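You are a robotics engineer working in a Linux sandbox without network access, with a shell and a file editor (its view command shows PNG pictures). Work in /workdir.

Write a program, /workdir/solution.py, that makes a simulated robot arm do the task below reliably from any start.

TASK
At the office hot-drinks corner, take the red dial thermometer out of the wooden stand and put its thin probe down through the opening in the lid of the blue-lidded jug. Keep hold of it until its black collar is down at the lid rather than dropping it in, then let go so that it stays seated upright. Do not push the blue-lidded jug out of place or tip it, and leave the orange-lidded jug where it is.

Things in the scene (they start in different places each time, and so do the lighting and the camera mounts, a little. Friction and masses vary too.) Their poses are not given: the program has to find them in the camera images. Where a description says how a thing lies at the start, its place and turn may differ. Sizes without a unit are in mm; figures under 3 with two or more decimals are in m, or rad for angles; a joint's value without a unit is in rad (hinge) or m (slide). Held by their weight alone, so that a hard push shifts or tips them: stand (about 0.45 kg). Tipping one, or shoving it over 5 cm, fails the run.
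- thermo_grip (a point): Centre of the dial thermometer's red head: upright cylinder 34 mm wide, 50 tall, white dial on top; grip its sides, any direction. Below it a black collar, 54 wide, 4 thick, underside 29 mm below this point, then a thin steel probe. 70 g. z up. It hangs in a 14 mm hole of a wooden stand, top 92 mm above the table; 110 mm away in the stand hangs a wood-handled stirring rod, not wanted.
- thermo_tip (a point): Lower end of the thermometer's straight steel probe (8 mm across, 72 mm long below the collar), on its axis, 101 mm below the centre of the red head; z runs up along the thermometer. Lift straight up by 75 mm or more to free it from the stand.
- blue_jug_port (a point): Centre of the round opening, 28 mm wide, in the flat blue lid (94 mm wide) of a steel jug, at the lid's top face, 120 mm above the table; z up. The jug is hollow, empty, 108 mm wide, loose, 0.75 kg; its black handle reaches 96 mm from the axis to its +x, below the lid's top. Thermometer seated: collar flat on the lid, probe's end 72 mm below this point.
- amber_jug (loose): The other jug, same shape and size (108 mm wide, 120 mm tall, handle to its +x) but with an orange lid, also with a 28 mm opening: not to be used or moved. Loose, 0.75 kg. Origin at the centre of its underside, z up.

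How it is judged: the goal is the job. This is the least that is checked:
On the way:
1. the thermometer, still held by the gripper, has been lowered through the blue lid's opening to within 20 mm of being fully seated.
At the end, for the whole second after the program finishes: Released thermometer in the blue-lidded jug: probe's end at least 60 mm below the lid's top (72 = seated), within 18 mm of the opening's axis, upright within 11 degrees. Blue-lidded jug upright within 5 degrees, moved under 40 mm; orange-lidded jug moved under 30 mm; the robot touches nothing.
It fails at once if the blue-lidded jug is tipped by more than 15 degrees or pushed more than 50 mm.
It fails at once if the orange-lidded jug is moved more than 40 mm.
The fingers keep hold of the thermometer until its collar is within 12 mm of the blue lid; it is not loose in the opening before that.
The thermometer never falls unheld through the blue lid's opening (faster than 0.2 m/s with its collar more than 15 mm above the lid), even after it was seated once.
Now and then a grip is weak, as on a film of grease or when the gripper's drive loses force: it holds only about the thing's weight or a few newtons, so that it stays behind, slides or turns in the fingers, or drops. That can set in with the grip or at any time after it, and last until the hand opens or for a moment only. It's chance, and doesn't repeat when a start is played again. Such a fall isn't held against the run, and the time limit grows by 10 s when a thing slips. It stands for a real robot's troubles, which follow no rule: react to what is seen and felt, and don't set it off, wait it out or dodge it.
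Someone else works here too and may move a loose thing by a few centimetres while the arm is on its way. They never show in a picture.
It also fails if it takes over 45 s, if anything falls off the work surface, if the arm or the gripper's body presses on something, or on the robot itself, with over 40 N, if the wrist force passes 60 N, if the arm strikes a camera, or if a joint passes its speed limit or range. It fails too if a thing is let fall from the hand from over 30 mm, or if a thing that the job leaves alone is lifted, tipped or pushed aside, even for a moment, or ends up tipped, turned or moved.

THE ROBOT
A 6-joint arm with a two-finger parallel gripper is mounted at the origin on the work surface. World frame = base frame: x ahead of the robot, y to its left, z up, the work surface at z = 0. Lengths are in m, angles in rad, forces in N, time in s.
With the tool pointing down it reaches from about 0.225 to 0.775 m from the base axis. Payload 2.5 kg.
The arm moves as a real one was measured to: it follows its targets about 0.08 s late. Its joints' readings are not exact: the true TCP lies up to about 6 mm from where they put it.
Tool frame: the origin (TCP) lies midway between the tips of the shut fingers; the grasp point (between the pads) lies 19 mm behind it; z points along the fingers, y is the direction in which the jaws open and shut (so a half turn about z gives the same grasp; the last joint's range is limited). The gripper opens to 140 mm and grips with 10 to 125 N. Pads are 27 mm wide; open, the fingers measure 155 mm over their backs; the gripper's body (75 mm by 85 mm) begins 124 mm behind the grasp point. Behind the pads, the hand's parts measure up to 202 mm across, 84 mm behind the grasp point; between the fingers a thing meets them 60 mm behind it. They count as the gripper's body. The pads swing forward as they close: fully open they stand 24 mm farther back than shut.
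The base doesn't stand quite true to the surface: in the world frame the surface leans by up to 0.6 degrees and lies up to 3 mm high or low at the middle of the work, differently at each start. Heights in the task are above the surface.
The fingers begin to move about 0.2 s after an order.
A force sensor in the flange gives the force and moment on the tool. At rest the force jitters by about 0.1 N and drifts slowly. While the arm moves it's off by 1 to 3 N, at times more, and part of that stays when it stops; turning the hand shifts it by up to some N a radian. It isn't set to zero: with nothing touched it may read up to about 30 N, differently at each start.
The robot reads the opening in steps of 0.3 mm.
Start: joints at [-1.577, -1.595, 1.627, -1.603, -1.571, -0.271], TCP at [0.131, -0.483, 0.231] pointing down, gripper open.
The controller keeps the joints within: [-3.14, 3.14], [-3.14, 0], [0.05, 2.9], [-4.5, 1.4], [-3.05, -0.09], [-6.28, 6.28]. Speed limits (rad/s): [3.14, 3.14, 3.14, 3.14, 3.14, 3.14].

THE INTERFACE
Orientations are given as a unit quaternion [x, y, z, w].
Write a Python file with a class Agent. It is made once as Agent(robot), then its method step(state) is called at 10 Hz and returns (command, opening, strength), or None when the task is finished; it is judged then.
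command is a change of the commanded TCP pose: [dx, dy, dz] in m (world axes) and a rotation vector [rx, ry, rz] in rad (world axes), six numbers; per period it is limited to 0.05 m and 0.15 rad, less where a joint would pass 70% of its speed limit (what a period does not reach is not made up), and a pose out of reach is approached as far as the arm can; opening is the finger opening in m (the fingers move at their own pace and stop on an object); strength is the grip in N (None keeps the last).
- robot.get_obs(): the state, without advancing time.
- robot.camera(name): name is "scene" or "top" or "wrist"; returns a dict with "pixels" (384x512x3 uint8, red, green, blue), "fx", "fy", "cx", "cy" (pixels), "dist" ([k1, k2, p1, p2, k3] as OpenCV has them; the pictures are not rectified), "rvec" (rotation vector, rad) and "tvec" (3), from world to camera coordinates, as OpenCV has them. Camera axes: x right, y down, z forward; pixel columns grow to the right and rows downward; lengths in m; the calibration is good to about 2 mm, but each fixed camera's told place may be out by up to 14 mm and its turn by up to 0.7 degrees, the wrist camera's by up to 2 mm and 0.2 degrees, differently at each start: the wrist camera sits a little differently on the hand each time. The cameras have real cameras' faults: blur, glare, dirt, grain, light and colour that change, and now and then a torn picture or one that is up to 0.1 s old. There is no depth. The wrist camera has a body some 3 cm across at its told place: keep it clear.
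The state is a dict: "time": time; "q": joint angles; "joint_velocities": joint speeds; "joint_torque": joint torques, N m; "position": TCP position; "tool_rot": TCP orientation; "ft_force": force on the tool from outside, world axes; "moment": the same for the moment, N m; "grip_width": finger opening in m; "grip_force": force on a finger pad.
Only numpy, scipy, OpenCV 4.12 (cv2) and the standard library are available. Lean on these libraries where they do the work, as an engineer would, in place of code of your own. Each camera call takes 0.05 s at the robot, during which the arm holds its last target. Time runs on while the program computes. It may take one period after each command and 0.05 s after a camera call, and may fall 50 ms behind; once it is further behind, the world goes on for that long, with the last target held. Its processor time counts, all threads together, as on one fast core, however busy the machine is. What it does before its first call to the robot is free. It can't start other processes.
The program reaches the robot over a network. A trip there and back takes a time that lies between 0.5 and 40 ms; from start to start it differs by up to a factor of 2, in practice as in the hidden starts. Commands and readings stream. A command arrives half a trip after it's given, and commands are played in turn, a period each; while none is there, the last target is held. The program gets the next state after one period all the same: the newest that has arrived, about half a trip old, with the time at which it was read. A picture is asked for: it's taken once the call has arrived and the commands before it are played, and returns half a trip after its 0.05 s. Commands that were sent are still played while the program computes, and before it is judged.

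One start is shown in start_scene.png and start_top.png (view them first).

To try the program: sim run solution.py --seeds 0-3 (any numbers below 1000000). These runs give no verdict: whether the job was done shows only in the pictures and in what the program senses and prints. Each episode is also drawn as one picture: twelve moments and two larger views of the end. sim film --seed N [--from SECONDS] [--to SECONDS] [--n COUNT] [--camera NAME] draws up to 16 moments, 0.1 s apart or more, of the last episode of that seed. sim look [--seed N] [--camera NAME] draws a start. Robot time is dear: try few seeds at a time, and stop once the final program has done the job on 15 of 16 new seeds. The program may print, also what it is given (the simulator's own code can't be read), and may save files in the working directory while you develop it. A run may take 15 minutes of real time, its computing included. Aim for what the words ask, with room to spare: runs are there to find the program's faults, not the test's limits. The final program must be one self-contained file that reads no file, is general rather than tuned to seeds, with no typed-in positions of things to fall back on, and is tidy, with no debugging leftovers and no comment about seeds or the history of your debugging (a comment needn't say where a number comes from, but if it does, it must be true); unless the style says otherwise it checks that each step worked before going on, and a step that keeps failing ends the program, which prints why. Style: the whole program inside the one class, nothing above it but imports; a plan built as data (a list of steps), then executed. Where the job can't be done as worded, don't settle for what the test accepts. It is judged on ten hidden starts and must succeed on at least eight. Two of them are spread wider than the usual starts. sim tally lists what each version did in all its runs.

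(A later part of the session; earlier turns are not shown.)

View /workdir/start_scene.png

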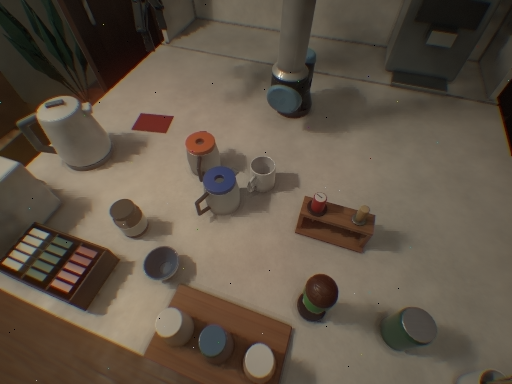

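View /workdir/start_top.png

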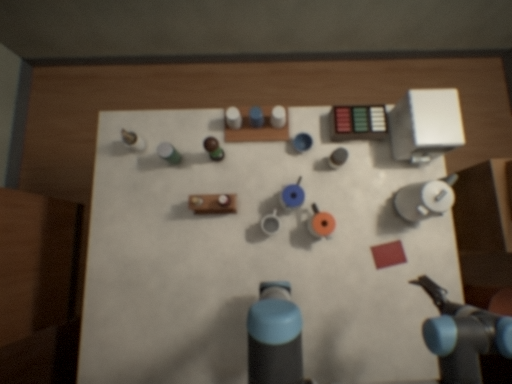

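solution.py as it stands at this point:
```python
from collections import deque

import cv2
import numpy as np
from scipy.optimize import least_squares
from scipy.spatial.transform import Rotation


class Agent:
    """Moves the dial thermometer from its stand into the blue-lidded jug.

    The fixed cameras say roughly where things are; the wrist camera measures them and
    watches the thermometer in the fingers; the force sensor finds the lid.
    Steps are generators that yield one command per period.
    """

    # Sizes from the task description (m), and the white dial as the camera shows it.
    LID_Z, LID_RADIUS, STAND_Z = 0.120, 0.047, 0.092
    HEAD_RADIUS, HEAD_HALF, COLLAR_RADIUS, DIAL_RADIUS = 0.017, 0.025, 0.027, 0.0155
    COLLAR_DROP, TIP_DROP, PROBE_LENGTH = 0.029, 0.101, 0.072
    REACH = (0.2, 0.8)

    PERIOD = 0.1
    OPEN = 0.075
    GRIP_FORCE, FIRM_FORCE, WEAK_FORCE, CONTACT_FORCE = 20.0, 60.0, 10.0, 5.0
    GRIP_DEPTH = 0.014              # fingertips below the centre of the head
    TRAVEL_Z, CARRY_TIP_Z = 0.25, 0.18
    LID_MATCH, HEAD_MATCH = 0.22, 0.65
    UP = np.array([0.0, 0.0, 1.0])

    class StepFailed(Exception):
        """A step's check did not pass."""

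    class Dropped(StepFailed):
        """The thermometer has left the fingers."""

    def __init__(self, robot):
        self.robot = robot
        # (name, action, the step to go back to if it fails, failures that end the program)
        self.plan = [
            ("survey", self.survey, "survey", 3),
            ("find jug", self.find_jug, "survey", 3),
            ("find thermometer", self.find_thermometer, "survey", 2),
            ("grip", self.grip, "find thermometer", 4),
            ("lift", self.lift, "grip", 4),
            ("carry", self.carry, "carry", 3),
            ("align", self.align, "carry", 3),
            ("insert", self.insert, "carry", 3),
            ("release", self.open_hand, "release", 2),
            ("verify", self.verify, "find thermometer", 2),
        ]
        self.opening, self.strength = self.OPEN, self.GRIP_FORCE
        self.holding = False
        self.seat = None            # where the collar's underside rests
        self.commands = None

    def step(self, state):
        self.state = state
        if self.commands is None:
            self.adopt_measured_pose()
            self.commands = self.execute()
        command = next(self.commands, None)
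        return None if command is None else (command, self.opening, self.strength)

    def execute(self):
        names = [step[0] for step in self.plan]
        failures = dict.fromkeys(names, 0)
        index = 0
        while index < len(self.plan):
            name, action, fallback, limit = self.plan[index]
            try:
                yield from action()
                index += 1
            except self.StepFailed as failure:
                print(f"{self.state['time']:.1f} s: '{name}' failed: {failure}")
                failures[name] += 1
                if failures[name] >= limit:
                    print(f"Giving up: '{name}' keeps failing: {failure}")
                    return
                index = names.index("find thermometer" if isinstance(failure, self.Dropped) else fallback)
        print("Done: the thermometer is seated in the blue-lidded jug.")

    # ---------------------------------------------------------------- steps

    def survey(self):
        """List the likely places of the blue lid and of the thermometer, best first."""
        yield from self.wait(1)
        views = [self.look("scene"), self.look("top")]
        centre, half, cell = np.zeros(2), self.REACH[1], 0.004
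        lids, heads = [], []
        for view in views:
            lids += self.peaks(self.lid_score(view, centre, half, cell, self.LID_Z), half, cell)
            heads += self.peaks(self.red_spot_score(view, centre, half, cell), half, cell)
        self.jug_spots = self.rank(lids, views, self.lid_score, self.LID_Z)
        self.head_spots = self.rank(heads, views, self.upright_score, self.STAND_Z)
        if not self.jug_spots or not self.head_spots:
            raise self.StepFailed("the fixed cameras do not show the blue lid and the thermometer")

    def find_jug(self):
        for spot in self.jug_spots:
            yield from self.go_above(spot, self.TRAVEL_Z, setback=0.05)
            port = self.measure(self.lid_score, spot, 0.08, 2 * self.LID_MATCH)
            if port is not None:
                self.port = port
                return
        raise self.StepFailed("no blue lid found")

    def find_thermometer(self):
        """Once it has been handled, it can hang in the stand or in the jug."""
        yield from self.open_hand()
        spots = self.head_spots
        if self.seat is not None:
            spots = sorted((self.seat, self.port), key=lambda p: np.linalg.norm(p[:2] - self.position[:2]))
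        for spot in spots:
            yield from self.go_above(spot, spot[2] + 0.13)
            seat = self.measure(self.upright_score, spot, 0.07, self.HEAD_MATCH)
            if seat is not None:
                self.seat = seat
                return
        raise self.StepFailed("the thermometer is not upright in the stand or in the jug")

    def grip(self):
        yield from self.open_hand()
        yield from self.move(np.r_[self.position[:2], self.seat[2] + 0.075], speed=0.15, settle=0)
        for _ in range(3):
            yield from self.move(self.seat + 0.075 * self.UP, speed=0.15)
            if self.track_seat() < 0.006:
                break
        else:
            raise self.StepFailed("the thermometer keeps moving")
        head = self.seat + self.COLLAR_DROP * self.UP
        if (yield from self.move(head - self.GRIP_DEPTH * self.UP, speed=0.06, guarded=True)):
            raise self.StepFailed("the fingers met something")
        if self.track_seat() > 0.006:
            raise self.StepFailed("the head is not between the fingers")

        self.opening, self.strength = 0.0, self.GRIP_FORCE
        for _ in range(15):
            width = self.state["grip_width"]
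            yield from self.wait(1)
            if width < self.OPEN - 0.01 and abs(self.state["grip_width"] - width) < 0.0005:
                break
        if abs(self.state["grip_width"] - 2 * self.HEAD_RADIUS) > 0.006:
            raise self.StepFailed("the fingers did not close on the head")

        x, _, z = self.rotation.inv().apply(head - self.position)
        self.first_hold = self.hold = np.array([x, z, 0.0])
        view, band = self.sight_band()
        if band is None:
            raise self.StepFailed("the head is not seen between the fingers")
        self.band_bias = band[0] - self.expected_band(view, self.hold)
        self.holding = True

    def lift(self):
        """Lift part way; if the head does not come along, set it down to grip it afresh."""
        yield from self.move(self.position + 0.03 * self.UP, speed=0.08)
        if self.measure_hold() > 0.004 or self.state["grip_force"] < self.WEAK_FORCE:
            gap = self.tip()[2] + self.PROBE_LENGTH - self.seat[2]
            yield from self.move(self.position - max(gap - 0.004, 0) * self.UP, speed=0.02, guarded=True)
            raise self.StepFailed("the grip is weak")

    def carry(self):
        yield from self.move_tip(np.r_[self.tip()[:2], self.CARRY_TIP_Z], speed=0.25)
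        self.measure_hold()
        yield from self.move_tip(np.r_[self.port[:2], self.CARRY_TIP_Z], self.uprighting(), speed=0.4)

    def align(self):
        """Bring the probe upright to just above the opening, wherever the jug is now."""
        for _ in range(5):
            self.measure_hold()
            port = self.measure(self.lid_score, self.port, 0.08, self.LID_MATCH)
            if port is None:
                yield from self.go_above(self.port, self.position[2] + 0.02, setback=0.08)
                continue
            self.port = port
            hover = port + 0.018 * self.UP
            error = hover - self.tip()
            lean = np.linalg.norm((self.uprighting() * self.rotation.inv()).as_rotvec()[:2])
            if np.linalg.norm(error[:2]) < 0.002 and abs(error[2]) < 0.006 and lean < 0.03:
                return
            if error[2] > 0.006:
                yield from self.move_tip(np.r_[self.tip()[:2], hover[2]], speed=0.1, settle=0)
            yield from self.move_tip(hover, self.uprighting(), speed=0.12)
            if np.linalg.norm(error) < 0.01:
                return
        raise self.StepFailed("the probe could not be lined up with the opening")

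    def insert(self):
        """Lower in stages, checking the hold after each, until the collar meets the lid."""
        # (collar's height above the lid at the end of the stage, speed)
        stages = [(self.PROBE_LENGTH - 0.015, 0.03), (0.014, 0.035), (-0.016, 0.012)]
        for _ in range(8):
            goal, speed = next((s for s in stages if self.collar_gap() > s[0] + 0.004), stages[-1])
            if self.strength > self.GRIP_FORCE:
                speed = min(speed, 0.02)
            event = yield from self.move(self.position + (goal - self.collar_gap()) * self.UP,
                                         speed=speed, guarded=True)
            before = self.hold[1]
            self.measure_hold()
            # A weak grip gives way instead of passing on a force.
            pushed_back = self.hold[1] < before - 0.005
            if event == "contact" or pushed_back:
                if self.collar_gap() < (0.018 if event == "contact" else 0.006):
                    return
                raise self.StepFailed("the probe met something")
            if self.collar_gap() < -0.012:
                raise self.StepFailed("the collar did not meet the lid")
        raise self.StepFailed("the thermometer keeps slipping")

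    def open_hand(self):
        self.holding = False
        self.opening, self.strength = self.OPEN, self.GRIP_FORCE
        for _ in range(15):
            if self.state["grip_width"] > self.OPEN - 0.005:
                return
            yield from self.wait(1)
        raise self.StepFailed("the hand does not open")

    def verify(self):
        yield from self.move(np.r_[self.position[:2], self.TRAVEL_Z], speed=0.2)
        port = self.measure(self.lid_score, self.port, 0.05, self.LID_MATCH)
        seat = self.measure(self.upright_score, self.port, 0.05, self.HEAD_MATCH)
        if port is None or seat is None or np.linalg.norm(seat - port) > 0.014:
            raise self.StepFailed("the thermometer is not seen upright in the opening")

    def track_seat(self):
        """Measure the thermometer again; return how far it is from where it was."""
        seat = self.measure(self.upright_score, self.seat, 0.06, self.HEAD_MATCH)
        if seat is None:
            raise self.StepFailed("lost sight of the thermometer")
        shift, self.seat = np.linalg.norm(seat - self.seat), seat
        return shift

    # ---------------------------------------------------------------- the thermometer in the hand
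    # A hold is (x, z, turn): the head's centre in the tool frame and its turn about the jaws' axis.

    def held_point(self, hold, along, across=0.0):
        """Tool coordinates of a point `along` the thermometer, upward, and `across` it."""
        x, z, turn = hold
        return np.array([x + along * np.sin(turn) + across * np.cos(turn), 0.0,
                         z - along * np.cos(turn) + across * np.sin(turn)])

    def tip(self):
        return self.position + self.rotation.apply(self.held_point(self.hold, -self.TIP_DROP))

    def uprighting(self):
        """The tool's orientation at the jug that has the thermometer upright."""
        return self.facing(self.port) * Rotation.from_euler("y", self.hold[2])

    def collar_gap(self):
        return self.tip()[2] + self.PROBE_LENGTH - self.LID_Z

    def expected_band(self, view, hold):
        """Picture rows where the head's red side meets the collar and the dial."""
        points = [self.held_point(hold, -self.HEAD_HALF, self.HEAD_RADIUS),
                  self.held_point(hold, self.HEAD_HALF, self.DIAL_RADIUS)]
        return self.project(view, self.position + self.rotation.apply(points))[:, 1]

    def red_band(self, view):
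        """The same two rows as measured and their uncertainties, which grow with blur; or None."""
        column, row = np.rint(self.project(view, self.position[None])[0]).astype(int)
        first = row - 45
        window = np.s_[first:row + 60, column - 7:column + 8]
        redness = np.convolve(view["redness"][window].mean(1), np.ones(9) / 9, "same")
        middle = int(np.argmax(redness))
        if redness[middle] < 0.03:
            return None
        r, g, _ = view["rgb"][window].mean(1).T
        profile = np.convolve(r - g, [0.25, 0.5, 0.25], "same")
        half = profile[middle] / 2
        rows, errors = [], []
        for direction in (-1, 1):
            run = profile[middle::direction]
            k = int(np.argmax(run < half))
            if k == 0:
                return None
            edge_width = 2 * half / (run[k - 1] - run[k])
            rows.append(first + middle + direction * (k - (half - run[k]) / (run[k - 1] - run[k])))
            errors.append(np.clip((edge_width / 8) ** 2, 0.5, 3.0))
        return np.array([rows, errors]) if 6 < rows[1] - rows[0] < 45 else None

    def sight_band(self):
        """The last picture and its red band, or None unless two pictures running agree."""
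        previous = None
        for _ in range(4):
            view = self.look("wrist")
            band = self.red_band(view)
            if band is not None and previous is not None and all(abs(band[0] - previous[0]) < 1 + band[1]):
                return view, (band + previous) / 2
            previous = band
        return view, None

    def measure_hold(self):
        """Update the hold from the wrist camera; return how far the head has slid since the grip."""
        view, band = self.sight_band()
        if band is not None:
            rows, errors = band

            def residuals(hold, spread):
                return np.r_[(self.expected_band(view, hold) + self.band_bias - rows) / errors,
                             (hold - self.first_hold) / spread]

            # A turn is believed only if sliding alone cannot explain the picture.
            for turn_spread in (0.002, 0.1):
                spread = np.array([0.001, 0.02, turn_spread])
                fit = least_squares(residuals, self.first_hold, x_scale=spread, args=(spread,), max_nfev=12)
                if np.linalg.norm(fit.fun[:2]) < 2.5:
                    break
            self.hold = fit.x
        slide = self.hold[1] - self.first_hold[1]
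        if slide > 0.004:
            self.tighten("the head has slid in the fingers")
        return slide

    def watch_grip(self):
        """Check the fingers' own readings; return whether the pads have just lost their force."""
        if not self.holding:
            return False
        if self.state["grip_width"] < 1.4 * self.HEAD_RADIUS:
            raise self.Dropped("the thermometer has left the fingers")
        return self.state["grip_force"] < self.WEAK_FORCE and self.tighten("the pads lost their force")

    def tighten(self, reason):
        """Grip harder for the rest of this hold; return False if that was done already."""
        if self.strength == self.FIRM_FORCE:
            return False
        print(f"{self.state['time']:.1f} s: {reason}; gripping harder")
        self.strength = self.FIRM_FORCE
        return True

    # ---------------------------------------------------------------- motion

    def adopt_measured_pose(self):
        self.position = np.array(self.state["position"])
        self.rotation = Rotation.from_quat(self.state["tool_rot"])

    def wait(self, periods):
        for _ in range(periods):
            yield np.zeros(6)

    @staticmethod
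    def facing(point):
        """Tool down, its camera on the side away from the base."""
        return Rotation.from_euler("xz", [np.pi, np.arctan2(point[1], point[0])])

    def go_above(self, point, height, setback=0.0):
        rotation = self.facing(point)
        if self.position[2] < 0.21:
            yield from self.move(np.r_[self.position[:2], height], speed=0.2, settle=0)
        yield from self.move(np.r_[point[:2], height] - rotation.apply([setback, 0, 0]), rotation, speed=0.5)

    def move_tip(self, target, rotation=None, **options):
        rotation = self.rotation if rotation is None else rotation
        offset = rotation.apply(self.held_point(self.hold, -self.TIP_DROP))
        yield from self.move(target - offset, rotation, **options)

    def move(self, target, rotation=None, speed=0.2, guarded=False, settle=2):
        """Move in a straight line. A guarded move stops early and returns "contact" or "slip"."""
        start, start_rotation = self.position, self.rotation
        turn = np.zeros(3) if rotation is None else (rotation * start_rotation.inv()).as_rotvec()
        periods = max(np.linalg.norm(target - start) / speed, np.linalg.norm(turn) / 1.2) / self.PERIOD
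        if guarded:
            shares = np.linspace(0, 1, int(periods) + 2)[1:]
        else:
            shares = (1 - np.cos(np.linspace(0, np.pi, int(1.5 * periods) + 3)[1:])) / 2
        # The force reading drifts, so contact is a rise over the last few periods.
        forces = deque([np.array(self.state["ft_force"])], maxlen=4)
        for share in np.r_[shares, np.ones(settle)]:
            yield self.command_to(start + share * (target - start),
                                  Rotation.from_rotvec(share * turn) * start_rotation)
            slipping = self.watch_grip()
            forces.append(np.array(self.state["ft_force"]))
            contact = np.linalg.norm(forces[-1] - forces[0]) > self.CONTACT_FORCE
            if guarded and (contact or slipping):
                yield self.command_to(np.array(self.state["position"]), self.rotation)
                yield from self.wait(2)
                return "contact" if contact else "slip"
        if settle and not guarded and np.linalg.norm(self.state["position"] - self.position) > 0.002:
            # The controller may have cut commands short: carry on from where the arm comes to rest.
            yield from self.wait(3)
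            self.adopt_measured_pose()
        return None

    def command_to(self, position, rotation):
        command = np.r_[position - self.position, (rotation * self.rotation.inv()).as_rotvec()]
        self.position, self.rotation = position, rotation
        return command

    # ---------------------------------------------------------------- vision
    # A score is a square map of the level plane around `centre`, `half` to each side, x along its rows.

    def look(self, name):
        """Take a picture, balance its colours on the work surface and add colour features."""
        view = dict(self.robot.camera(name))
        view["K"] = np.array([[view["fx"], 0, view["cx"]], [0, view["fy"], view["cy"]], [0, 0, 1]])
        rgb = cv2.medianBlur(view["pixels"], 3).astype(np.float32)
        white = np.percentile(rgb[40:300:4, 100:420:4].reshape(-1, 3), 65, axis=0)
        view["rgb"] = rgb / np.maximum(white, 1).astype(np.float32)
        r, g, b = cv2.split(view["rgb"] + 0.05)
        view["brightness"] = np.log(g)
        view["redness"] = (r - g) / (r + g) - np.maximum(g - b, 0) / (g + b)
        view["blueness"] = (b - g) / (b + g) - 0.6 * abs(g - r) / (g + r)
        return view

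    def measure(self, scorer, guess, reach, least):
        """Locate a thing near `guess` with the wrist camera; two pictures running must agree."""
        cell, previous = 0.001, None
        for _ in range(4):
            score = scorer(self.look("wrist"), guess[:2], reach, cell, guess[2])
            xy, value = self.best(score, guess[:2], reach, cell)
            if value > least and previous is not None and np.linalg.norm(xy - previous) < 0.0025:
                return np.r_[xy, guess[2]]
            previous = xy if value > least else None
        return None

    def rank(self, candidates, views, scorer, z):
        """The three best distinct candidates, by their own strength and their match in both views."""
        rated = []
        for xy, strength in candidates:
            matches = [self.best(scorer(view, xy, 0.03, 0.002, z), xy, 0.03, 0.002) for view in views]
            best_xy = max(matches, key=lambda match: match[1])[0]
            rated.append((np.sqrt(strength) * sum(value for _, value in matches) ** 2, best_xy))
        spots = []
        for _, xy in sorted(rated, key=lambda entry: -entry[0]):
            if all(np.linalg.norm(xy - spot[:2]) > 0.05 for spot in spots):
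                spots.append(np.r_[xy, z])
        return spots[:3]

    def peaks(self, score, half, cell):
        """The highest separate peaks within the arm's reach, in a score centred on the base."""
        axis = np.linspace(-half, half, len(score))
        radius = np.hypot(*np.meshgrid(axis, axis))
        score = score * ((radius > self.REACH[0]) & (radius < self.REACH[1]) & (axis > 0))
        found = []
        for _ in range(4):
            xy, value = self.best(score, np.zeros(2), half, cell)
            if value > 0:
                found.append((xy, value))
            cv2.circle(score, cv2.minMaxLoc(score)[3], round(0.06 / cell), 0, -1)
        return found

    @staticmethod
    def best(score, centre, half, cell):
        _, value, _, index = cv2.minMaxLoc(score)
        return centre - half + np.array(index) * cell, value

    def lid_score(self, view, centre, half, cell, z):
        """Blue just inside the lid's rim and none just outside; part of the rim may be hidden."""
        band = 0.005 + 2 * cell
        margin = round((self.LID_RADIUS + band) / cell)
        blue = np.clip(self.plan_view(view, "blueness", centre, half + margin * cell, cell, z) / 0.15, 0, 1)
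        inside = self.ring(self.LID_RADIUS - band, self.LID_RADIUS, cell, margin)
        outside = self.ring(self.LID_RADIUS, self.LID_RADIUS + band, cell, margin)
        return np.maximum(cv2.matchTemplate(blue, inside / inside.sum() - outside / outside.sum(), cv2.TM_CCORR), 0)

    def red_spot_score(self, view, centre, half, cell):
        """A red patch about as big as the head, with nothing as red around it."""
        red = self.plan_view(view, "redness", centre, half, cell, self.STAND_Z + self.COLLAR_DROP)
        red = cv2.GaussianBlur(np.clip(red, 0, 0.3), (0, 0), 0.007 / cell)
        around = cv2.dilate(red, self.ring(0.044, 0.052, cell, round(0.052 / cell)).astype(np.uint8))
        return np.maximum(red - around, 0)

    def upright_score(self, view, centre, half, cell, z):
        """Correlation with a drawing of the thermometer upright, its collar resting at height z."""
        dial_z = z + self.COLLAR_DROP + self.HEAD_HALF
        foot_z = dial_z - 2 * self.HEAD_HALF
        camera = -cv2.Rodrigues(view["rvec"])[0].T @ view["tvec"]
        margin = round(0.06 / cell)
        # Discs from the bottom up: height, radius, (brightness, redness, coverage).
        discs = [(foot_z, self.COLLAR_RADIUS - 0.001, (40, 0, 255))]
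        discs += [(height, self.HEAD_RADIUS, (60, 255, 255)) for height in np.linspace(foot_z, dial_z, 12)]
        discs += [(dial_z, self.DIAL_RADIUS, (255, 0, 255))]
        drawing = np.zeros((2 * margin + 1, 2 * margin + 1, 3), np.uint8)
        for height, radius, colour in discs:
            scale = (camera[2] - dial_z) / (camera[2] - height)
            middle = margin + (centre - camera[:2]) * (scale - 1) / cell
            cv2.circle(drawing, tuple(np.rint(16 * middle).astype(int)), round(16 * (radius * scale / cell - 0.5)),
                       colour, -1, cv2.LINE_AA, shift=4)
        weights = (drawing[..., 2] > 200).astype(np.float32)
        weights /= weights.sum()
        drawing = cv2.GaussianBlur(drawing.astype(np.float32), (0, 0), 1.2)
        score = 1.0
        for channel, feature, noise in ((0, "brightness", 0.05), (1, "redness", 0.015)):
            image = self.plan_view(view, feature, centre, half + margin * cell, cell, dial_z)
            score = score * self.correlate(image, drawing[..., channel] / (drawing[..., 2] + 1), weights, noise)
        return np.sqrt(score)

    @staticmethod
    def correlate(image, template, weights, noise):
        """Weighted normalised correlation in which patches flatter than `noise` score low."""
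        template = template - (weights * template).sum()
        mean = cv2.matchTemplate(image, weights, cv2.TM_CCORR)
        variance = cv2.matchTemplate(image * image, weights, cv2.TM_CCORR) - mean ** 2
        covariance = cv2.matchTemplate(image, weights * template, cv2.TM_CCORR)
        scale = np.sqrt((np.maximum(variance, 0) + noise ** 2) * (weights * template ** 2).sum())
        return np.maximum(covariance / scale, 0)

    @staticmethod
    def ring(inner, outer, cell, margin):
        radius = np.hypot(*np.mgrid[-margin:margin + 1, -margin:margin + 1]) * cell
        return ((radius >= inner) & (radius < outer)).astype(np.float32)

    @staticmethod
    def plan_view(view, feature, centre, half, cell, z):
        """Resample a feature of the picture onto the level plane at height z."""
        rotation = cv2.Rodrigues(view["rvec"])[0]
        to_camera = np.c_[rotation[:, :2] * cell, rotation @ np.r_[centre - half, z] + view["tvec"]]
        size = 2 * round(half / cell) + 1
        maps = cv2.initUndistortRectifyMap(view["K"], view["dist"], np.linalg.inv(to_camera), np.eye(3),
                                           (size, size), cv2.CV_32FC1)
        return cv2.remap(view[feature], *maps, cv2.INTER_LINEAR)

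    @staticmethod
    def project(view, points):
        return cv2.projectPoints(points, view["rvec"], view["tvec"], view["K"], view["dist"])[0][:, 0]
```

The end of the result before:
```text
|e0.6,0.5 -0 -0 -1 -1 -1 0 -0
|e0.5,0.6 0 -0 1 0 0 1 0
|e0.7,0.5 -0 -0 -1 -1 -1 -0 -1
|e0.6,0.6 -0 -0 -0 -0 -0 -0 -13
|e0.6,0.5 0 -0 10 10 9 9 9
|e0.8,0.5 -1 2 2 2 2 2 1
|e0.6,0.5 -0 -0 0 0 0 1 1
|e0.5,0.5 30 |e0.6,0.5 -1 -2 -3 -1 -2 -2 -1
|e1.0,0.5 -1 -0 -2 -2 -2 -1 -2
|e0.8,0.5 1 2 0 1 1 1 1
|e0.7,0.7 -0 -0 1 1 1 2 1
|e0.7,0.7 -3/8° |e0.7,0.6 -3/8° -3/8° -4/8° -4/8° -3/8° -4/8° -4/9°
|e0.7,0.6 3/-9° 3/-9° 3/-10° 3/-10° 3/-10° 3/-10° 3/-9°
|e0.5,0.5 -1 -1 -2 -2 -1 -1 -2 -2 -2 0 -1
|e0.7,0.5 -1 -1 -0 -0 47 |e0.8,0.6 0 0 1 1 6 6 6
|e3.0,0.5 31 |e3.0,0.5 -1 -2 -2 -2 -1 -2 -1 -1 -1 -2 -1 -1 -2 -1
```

```bash
cd /workdir; python3 - <<'E'
s=open('solution.py').read()
def rep(a,b):
    global s
    assert s.count(a)==1,a
    s=s.replace(a,b)
rep('''        view, band = self.sight_band()
        if band is None:
            raise self.StepFailed("the head is not seen between the fingers")
        self.band_bias = band[0] - self.expected_band(view, self.hold)
''','''        # Without a clear picture, only the fingers and the force sensor watch this hold.
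        view, band = self.sight_band()
        self.band_bias = None if band is None else band[0] - self.expected_band(view, self.hold)
''')
rep('''        if band is not None:
            rows, errors''','''        if band is not None and self.band_bias is not None:
            rows, errors''')
open('solution.py','w').write(s)
E
sim run solution.py --seeds 100 > f0.txt; sim run solution.py --seeds 200-207 > f2.txt; cat f0.txt f2.txt| grep -v -e drawn -e printed | sed 's/peaks (.*limit)//'
```

```text
seed 100: ran (22.39 s)
  : {'wrist_N': 14.87, 'joint_speed': 0.36}
    Done: the thermometer is seated in the blue-lidded jug.
1 run
seed 200: ran (21.27 s)
  : {'wrist_N': 15.44, 'joint_speed': 0.35}
    Done: the thermometer is seated in the blue-lidded jug.
seed 201: ran (22.74 s)
  : {'wrist_N': 9.18, 'joint_speed': 0.3}
    Done: the thermometer is seated in the blue-lidded jug.
seed 202: ran (20.59 s)
  : {'wrist_N': 20.94, 'joint_speed': 0.37}
    Done: the thermometer is seated in the blue-lidded jug.
seed 203: ran (21.07 s)
  : {'wrist_N': 17.66, 'joint_speed': 0.35}
    Done: the thermometer is seated in the blue-lidded jug.
seed 204: ran (22.39 s)
  : {'wrist_N': 26.02, 'joint_speed': 0.36}
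    Done: the thermometer is seated in the blue-lidded jug.
seed 205: ran (21.17 s, 0.05 s of it while the program computed)
  : {'wrist_N': 11.06, 'joint_speed': 0.39}
    Done: the thermometer is seated in the blue-lidded jug.
seed 206: ran (19.69 s, 0.07 s of it while the program computed)
  : {'wrist_N': 13.49, 'joint_speed': 0.38}
    Done: the thermometer is seated in the blue-lidded jug.
seed 207: ran (20.47 s, 0.07 s of it while the program computed)
  : {'wrist_N': 11.86, 'joint_speed': 0.39}
    Done: the thermometer is seated in the blue-lidded jug.
8 run
```

```bash
cd /workdir; sim run solution.py --seeds 208-215 > f3.txt; cat f3.txt| grep -v -e drawn -e printed | sed 's/peaks (.*limit)//'
python3 - <<'E'
import re,cv2,numpy as np
fs=re.findall(r'picture: (\S+)',open('f2.txt').read()+open('f3.txt').read())
ims=[cv2.resize(cv2.imread(f)[675:,:600],(480,360)) for f in fs]
cv2.imwrite('m.png',np.vstack([np.hstack(ims[i:i+4]) for i in range(0,16,4)]))
ims=[]
for f in fs:
    i=cv2.imread(f); ims.append(np.hstack([i[:225,:300],i[450:675,900:]]))
cv2.imwrite('m2.png',np.vstack([np.hstack(ims[i:i+3]+[ims[0]*0]*(3-len(ims[i:i+3]))) for i in range(0,16,3)]))
E
```

View /workdir/m.png

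View /workdir/m2.png

```text
seed 208: ran (26.41 s)
  : {'wrist_N': 15.13, 'joint_speed': 0.32}
    10.2 s: the head has slid in the fingers; gripping harder
    Done: the thermometer is seated in the blue-lidded jug.
seed 209: ran (20.72 s)
  : {'wrist_N': 15.43, 'joint_speed': 0.35}
    Done: the thermometer is seated in the blue-lidded jug.
seed 210: ran (21.58 s, 0.05 s of it while the program computed)
  : {'wrist_N': 15.07, 'joint_speed': 0.36}
    Done: the thermometer is seated in the blue-lidded jug.
seed 211: ran (20.37 s)
  : {'wrist_N': 15.05, 'joint_speed': 0.35}
    Done: the thermometer is seated in the blue-lidded jug.
seed 212: ran (23.36 s)
  : {'wrist_N': 21.38, 'joint_speed': 0.34}
    8.8 s: the pads lost their force; gripping harder
    Done: the thermometer is seated in the blue-lidded jug.
seed 213: ran (21.83 s)
  : {'wrist_N': 16.81, 'joint_speed': 0.39}
    Done: the thermometer is seated in the blue-lidded jug.
seed 214: ran (21.57 s, 0.07 s of it while the program computed)
  : {'wrist_N': 15.18, 'joint_speed': 0.36}
    Done: the thermometer is seated in the blue-lidded jug.
seed 215: ran (20.71 s)
  : {'wrist_N': 8.9, 'joint_speed': 0.38}
    Done: the thermometer is seated in the blue-lidded jug.
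8 run
```

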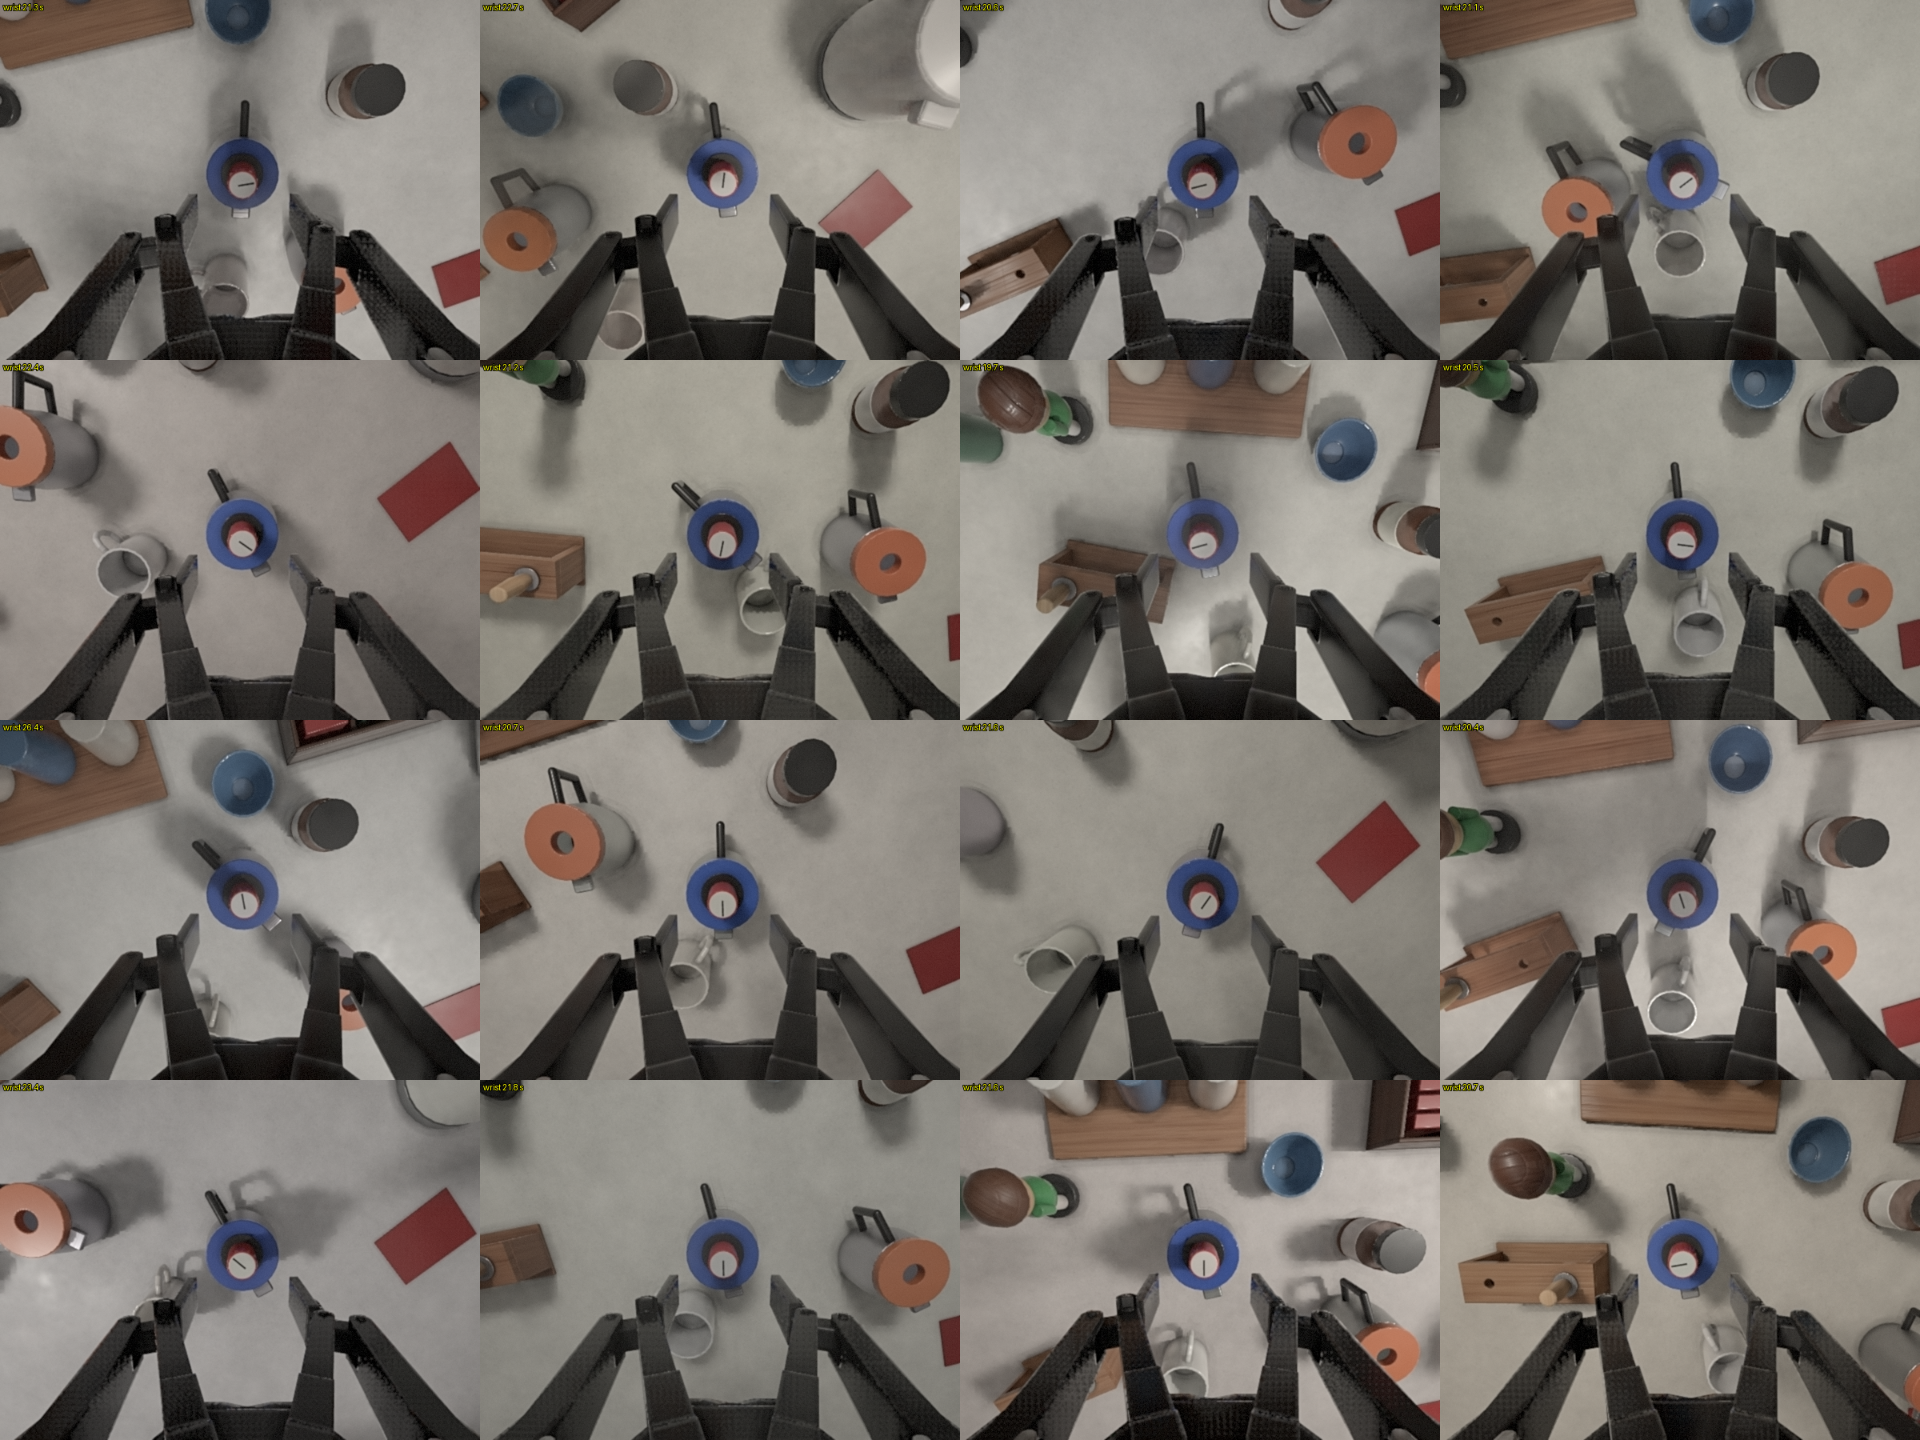

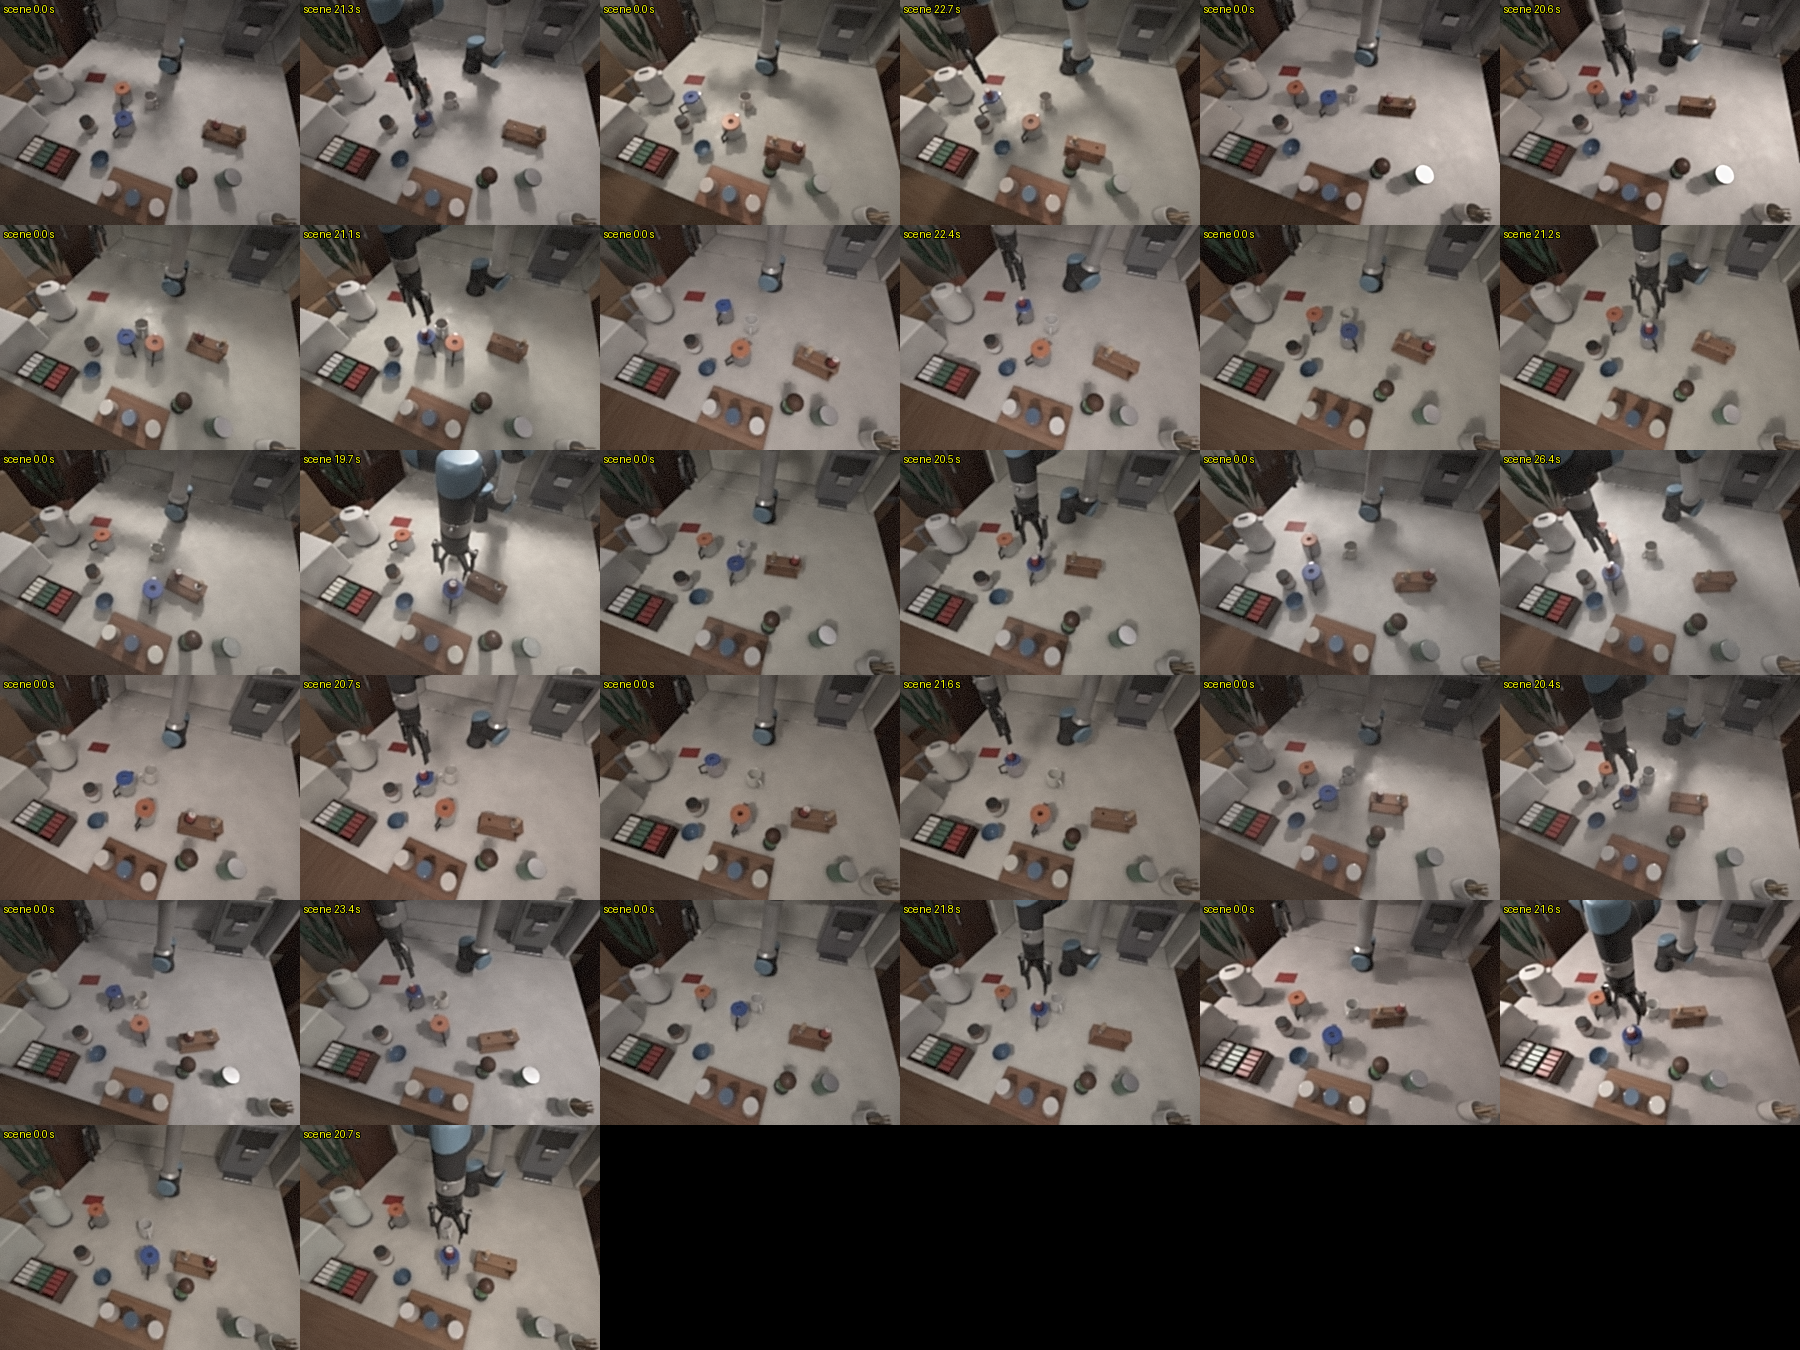

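```bash
cd /workdir; sim film --seed 208 --from 7 --to 23.5 --n 16 --camera wrist | tee fl.txt; cp $(grep -o '/workdir/pics/\S*' fl.txt) m.png; sim tally; sed -n 1,215p solution.py; rm -rf __pycache__
```

View /workdir/m.png

```text
picture: /workdir/pics/part_0_208.png
version 1, probe.py: 8 runs, on seeds 0-7; peak wrist force 0 N, highest fall 0 mm, largest shift of a thing to be left alone 0 mm
version 2, ex.py: 3 runs, on seeds 0-2; peak wrist force 64 N, highest fall 0 mm, largest shift of a thing to be left alone 8 mm
version 3, dev.py: 4 runs, on seeds 0-3; peak wrist force 46 N, highest fall 0 mm, largest shift of a thing to be left alone 0 mm
version 4, dev.py: 3 runs, on seeds 0-2; peak wrist force 3 N, highest fall 157 mm, largest shift of a thing to be left alone 2 mm
version 5, dev.py: 12 runs, on seeds 4-15; peak wrist force 24 N, highest fall 124 mm, largest shift of a thing to be left alone 1 mm
version 6, dev.py: 14 runs, on seeds 9,11,15-26; peak wrist force 25 N, highest fall 0 mm, largest shift of a thing to be left alone 0 mm
version 7, dev.py: 7 runs, on seeds 30-36; peak wrist force 21 N, highest fall 38 mm, largest shift of a thing to be left alone 0 mm
version 8, solution.py: 8 runs, on seeds 100-107; peak wrist force 23 N, highest fall 0 mm, largest shift of a thing to be left alone 0 mm
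version 9, dev.py: 1 runs, on seeds 100; peak wrist force 15 N, highest fall 0 mm, largest shift of a thing to be left alone 0 mm
version 10, solution.py as it stands: 17 runs, on seeds 100,200-215; peak wrist force 26 N, highest fall 0 mm, largest shift of a thing to be left alone 0 mm
from collections import deque

import cv2
import numpy as np
from scipy.optimize import least_squares
from scipy.spatial.transform import Rotation


class Agent:
    """Moves the dial thermometer from its stand into the blue-lidded jug.

    The fixed cameras say roughly where things are; the wrist camera measures them and
    watches the thermometer in the fingers; the force sensor finds the lid.
    Steps are generators that yield one command per period.
    """

    # Sizes from the task description (m), and the white dial as the camera shows it.
    LID_Z, LID_RADIUS, STAND_Z = 0.120, 0.047, 0.092
    HEAD_RADIUS, HEAD_HALF, COLLAR_RADIUS, DIAL_RADIUS = 0.017, 0.025, 0.027, 0.0155
    COLLAR_DROP, TIP_DROP, PROBE_LENGTH = 0.029, 0.101, 0.072
    REACH = (0.2, 0.8)

    PERIOD = 0.1
    OPEN = 0.075
    GRIP_FORCE, FIRM_FORCE, WEAK_FORCE, CONTACT_FORCE = 20.0, 60.0, 10.0, 5.0
    GRIP_DEPTH = 0.014              # fingertips below the centre of the head
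    TRAVEL_Z, CARRY_TIP_Z = 0.25, 0.18
    LID_MATCH, HEAD_MATCH = 0.22, 0.65
    UP = np.array([0.0, 0.0, 1.0])

    class StepFailed(Exception):
        """A step's check did not pass."""

    class Dropped(StepFailed):
        """The thermometer has left the fingers."""

    def __init__(self, robot):
        self.robot = robot
        # (name, action, the step to go back to if it fails, failures that end the program)
        self.plan = [
            ("survey", self.survey, "survey", 3),
            ("find jug", self.find_jug, "survey", 3),
            ("find thermometer", self.find_thermometer, "survey", 2),
            ("grip", self.grip, "find thermometer", 4),
            ("lift", self.lift, "grip", 4),
            ("carry", self.carry, "carry", 3),
            ("align", self.align, "carry", 3),
            ("insert", self.insert, "carry", 3),
            ("release", self.open_hand, "release", 2),
            ("verify", self.verify, "find thermometer", 2),
        ]
        self.opening, self.strength = self.OPEN, self.GRIP_FORCE
        self.holding = False
        self.seat = None            # where the collar's underside rests
        self.commands = None

    def step(self, state):
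        self.state = state
        if self.commands is None:
            self.adopt_measured_pose()
            self.commands = self.execute()
        command = next(self.commands, None)
        return None if command is None else (command, self.opening, self.strength)

    def execute(self):
        names = [step[0] for step in self.plan]
        failures = dict.fromkeys(names, 0)
        index = 0
        while index < len(self.plan):
            name, action, fallback, limit = self.plan[index]
            try:
                yield from action()
                index += 1
            except self.StepFailed as failure:
                print(f"{self.state['time']:.1f} s: '{name}' failed: {failure}")
                failures[name] += 1
                if failures[name] >= limit:
                    print(f"Giving up: '{name}' keeps failing: {failure}")
                    return
                index = names.index("find thermometer" if isinstance(failure, self.Dropped) else fallback)
        print("Done: the thermometer is seated in the blue-lidded jug.")

    # ---------------------------------------------------------------- steps

    def survey(self):
        """List the likely places of the blue lid and of the thermometer, best first."""
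        yield from self.wait(1)
        views = [self.look("scene"), self.look("top")]
        centre, half, cell = np.zeros(2), self.REACH[1], 0.004
        lids, heads = [], []
        for view in views:
            lids += self.peaks(self.lid_score(view, centre, half, cell, self.LID_Z), half, cell)
            heads += self.peaks(self.red_spot_score(view, centre, half, cell), half, cell)
        self.jug_spots = self.rank(lids, views, self.lid_score, self.LID_Z)
        self.head_spots = self.rank(heads, views, self.upright_score, self.STAND_Z)
        if not self.jug_spots or not self.head_spots:
            raise self.StepFailed("the fixed cameras do not show the blue lid and the thermometer")

    def find_jug(self):
        for spot in self.jug_spots:
            yield from self.go_above(spot, self.TRAVEL_Z, setback=0.05)
            port = self.measure(self.lid_score, spot, 0.08, 2 * self.LID_MATCH)
            if port is not None:
                self.port = port
                return
        raise self.StepFailed("no blue lid found")

    def find_thermometer(self):
        """Once it has been handled, it can hang in the stand or in the jug."""
        yield from self.open_hand()
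        spots = self.head_spots
        if self.seat is not None:
            spots = sorted((self.seat, self.port), key=lambda p: np.linalg.norm(p[:2] - self.position[:2]))
        for spot in spots:
            yield from self.go_above(spot, spot[2] + 0.13)
            seat = self.measure(self.upright_score, spot, 0.07, self.HEAD_MATCH)
            if seat is not None:
                self.seat = seat
                return
        raise self.StepFailed("the thermometer is not upright in the stand or in the jug")

    def grip(self):
        yield from self.open_hand()
        yield from self.move(np.r_[self.position[:2], self.seat[2] + 0.075], speed=0.15, settle=0)
        for _ in range(3):
            yield from self.move(self.seat + 0.075 * self.UP, speed=0.15)
            if self.track_seat() < 0.006:
                break
        else:
            raise self.StepFailed("the thermometer keeps moving")
        head = self.seat + self.COLLAR_DROP * self.UP
        if (yield from self.move(head - self.GRIP_DEPTH * self.UP, speed=0.06, guarded=True)):
            raise self.StepFailed("the fingers met something")
        if self.track_seat() > 0.006:
            raise self.StepFailed("the head is not between the fingers")

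        self.opening, self.strength = 0.0, self.GRIP_FORCE
        for _ in range(15):
            width = self.state["grip_width"]
            yield from self.wait(1)
            if width < self.OPEN - 0.01 and abs(self.state["grip_width"] - width) < 0.0005:
                break
        if abs(self.state["grip_width"] - 2 * self.HEAD_RADIUS) > 0.006:
            raise self.StepFailed("the fingers did not close on the head")

        x, _, z = self.rotation.inv().apply(head - self.position)
        self.first_hold = self.hold = np.array([x, z, 0.0])
        # Without a clear picture, only the fingers and the force sensor watch this hold.
        view, band = self.sight_band()
        self.band_bias = None if band is None else band[0] - self.expected_band(view, self.hold)
        self.holding = True

    def lift(self):
        """Lift part way; if the head does not come along, set it down to grip it afresh."""
        yield from self.move(self.position + 0.03 * self.UP, speed=0.08)
        if self.measure_hold() > 0.004 or self.state["grip_force"] < self.WEAK_FORCE:
            gap = self.tip()[2] + self.PROBE_LENGTH - self.seat[2]
            yield from self.move(self.position - max(gap - 0.004, 0) * self.UP, speed=0.02, guarded=True)
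            raise self.StepFailed("the grip is weak")

    def carry(self):
        yield from self.move_tip(np.r_[self.tip()[:2], self.CARRY_TIP_Z], speed=0.25)
        self.measure_hold()
        yield from self.move_tip(np.r_[self.port[:2], self.CARRY_TIP_Z], self.uprighting(), speed=0.4)

    def align(self):
        """Bring the probe upright to just above the opening, wherever the jug is now."""
        for _ in range(5):
            self.measure_hold()
            port = self.measure(self.lid_score, self.port, 0.08, self.LID_MATCH)
            if port is None:
                yield from self.go_above(self.port, self.position[2] + 0.02, setback=0.08)
                continue
            self.port = port
            hover = port + 0.018 * self.UP
            error = hover - self.tip()
            lean = np.linalg.norm((self.uprighting() * self.rotation.inv()).as_rotvec()[:2])
            if np.linalg.norm(error[:2]) < 0.002 and abs(error[2]) < 0.006 and lean < 0.03:
                return
            if error[2] > 0.006:
                yield from self.move_tip(np.r_[self.tip()[:2], hover[2]], speed=0.1, settle=0)
            yield from self.move_tip(hover, self.uprighting(), speed=0.12)
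            if np.linalg.norm(error) < 0.01:
                return
        raise self.StepFailed("the probe could not be lined up with the opening")

    def insert(self):
        """Lower in stages, checking the hold after each, until the collar meets the lid."""
        # (collar's height above the lid at the end of the stage, speed)
        stages = [(self.PROBE_LENGTH - 0.015, 0.03), (0.014, 0.035), (-0.016, 0.012)]
        for _ in range(8):
            goal, speed = next((s for s in stages if self.collar_gap() > s[0] + 0.004), stages[-1])
            if self.strength > self.GRIP_FORCE:
                speed = min(speed, 0.02)
            event = yield from self.move(self.position + (goal - self.collar_gap()) * self.UP,
                                         speed=speed, guarded=True)
            before = self.hold[1]
            self.measure_hold()
            # A weak grip gives way instead of passing on a force.
            pushed_back = self.hold[1] < before - 0.005
            if event == "contact" or pushed_back:
                if self.collar_gap() < (0.018 if event == "contact" else 0.006):
                    return
                raise self.StepFailed("the probe met something")
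            if self.collar_gap() < -0.012:
                raise self.StepFailed("the collar did not meet the lid")
        raise self.StepFailed("the thermometer keeps slipping")

    def open_hand(self):
        self.holding = False
        self.opening, self.strength = self.OPEN, self.GRIP_FORCE
        for _ in range(15):
            if self.state["grip_width"] > self.OPEN - 0.005:
                return
            yield from self.wait(1)
```

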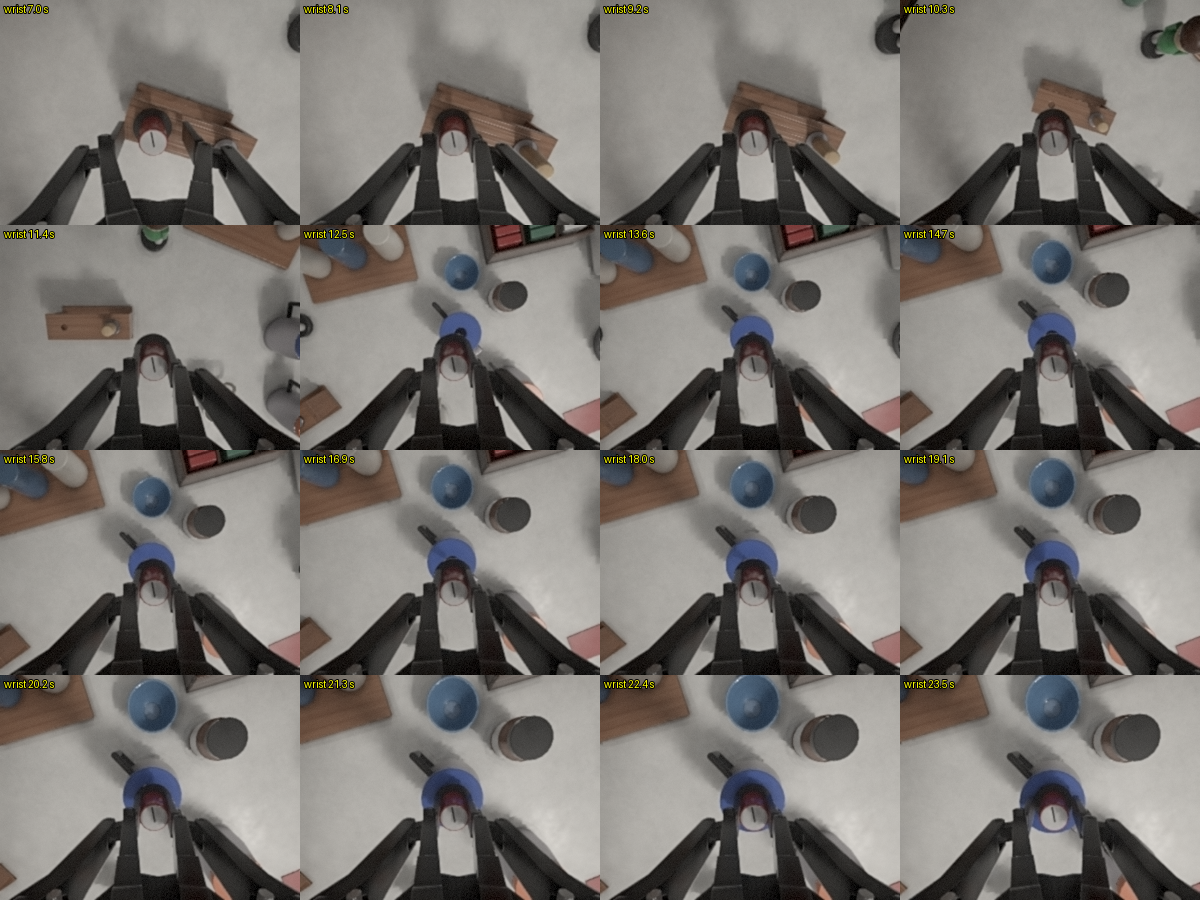

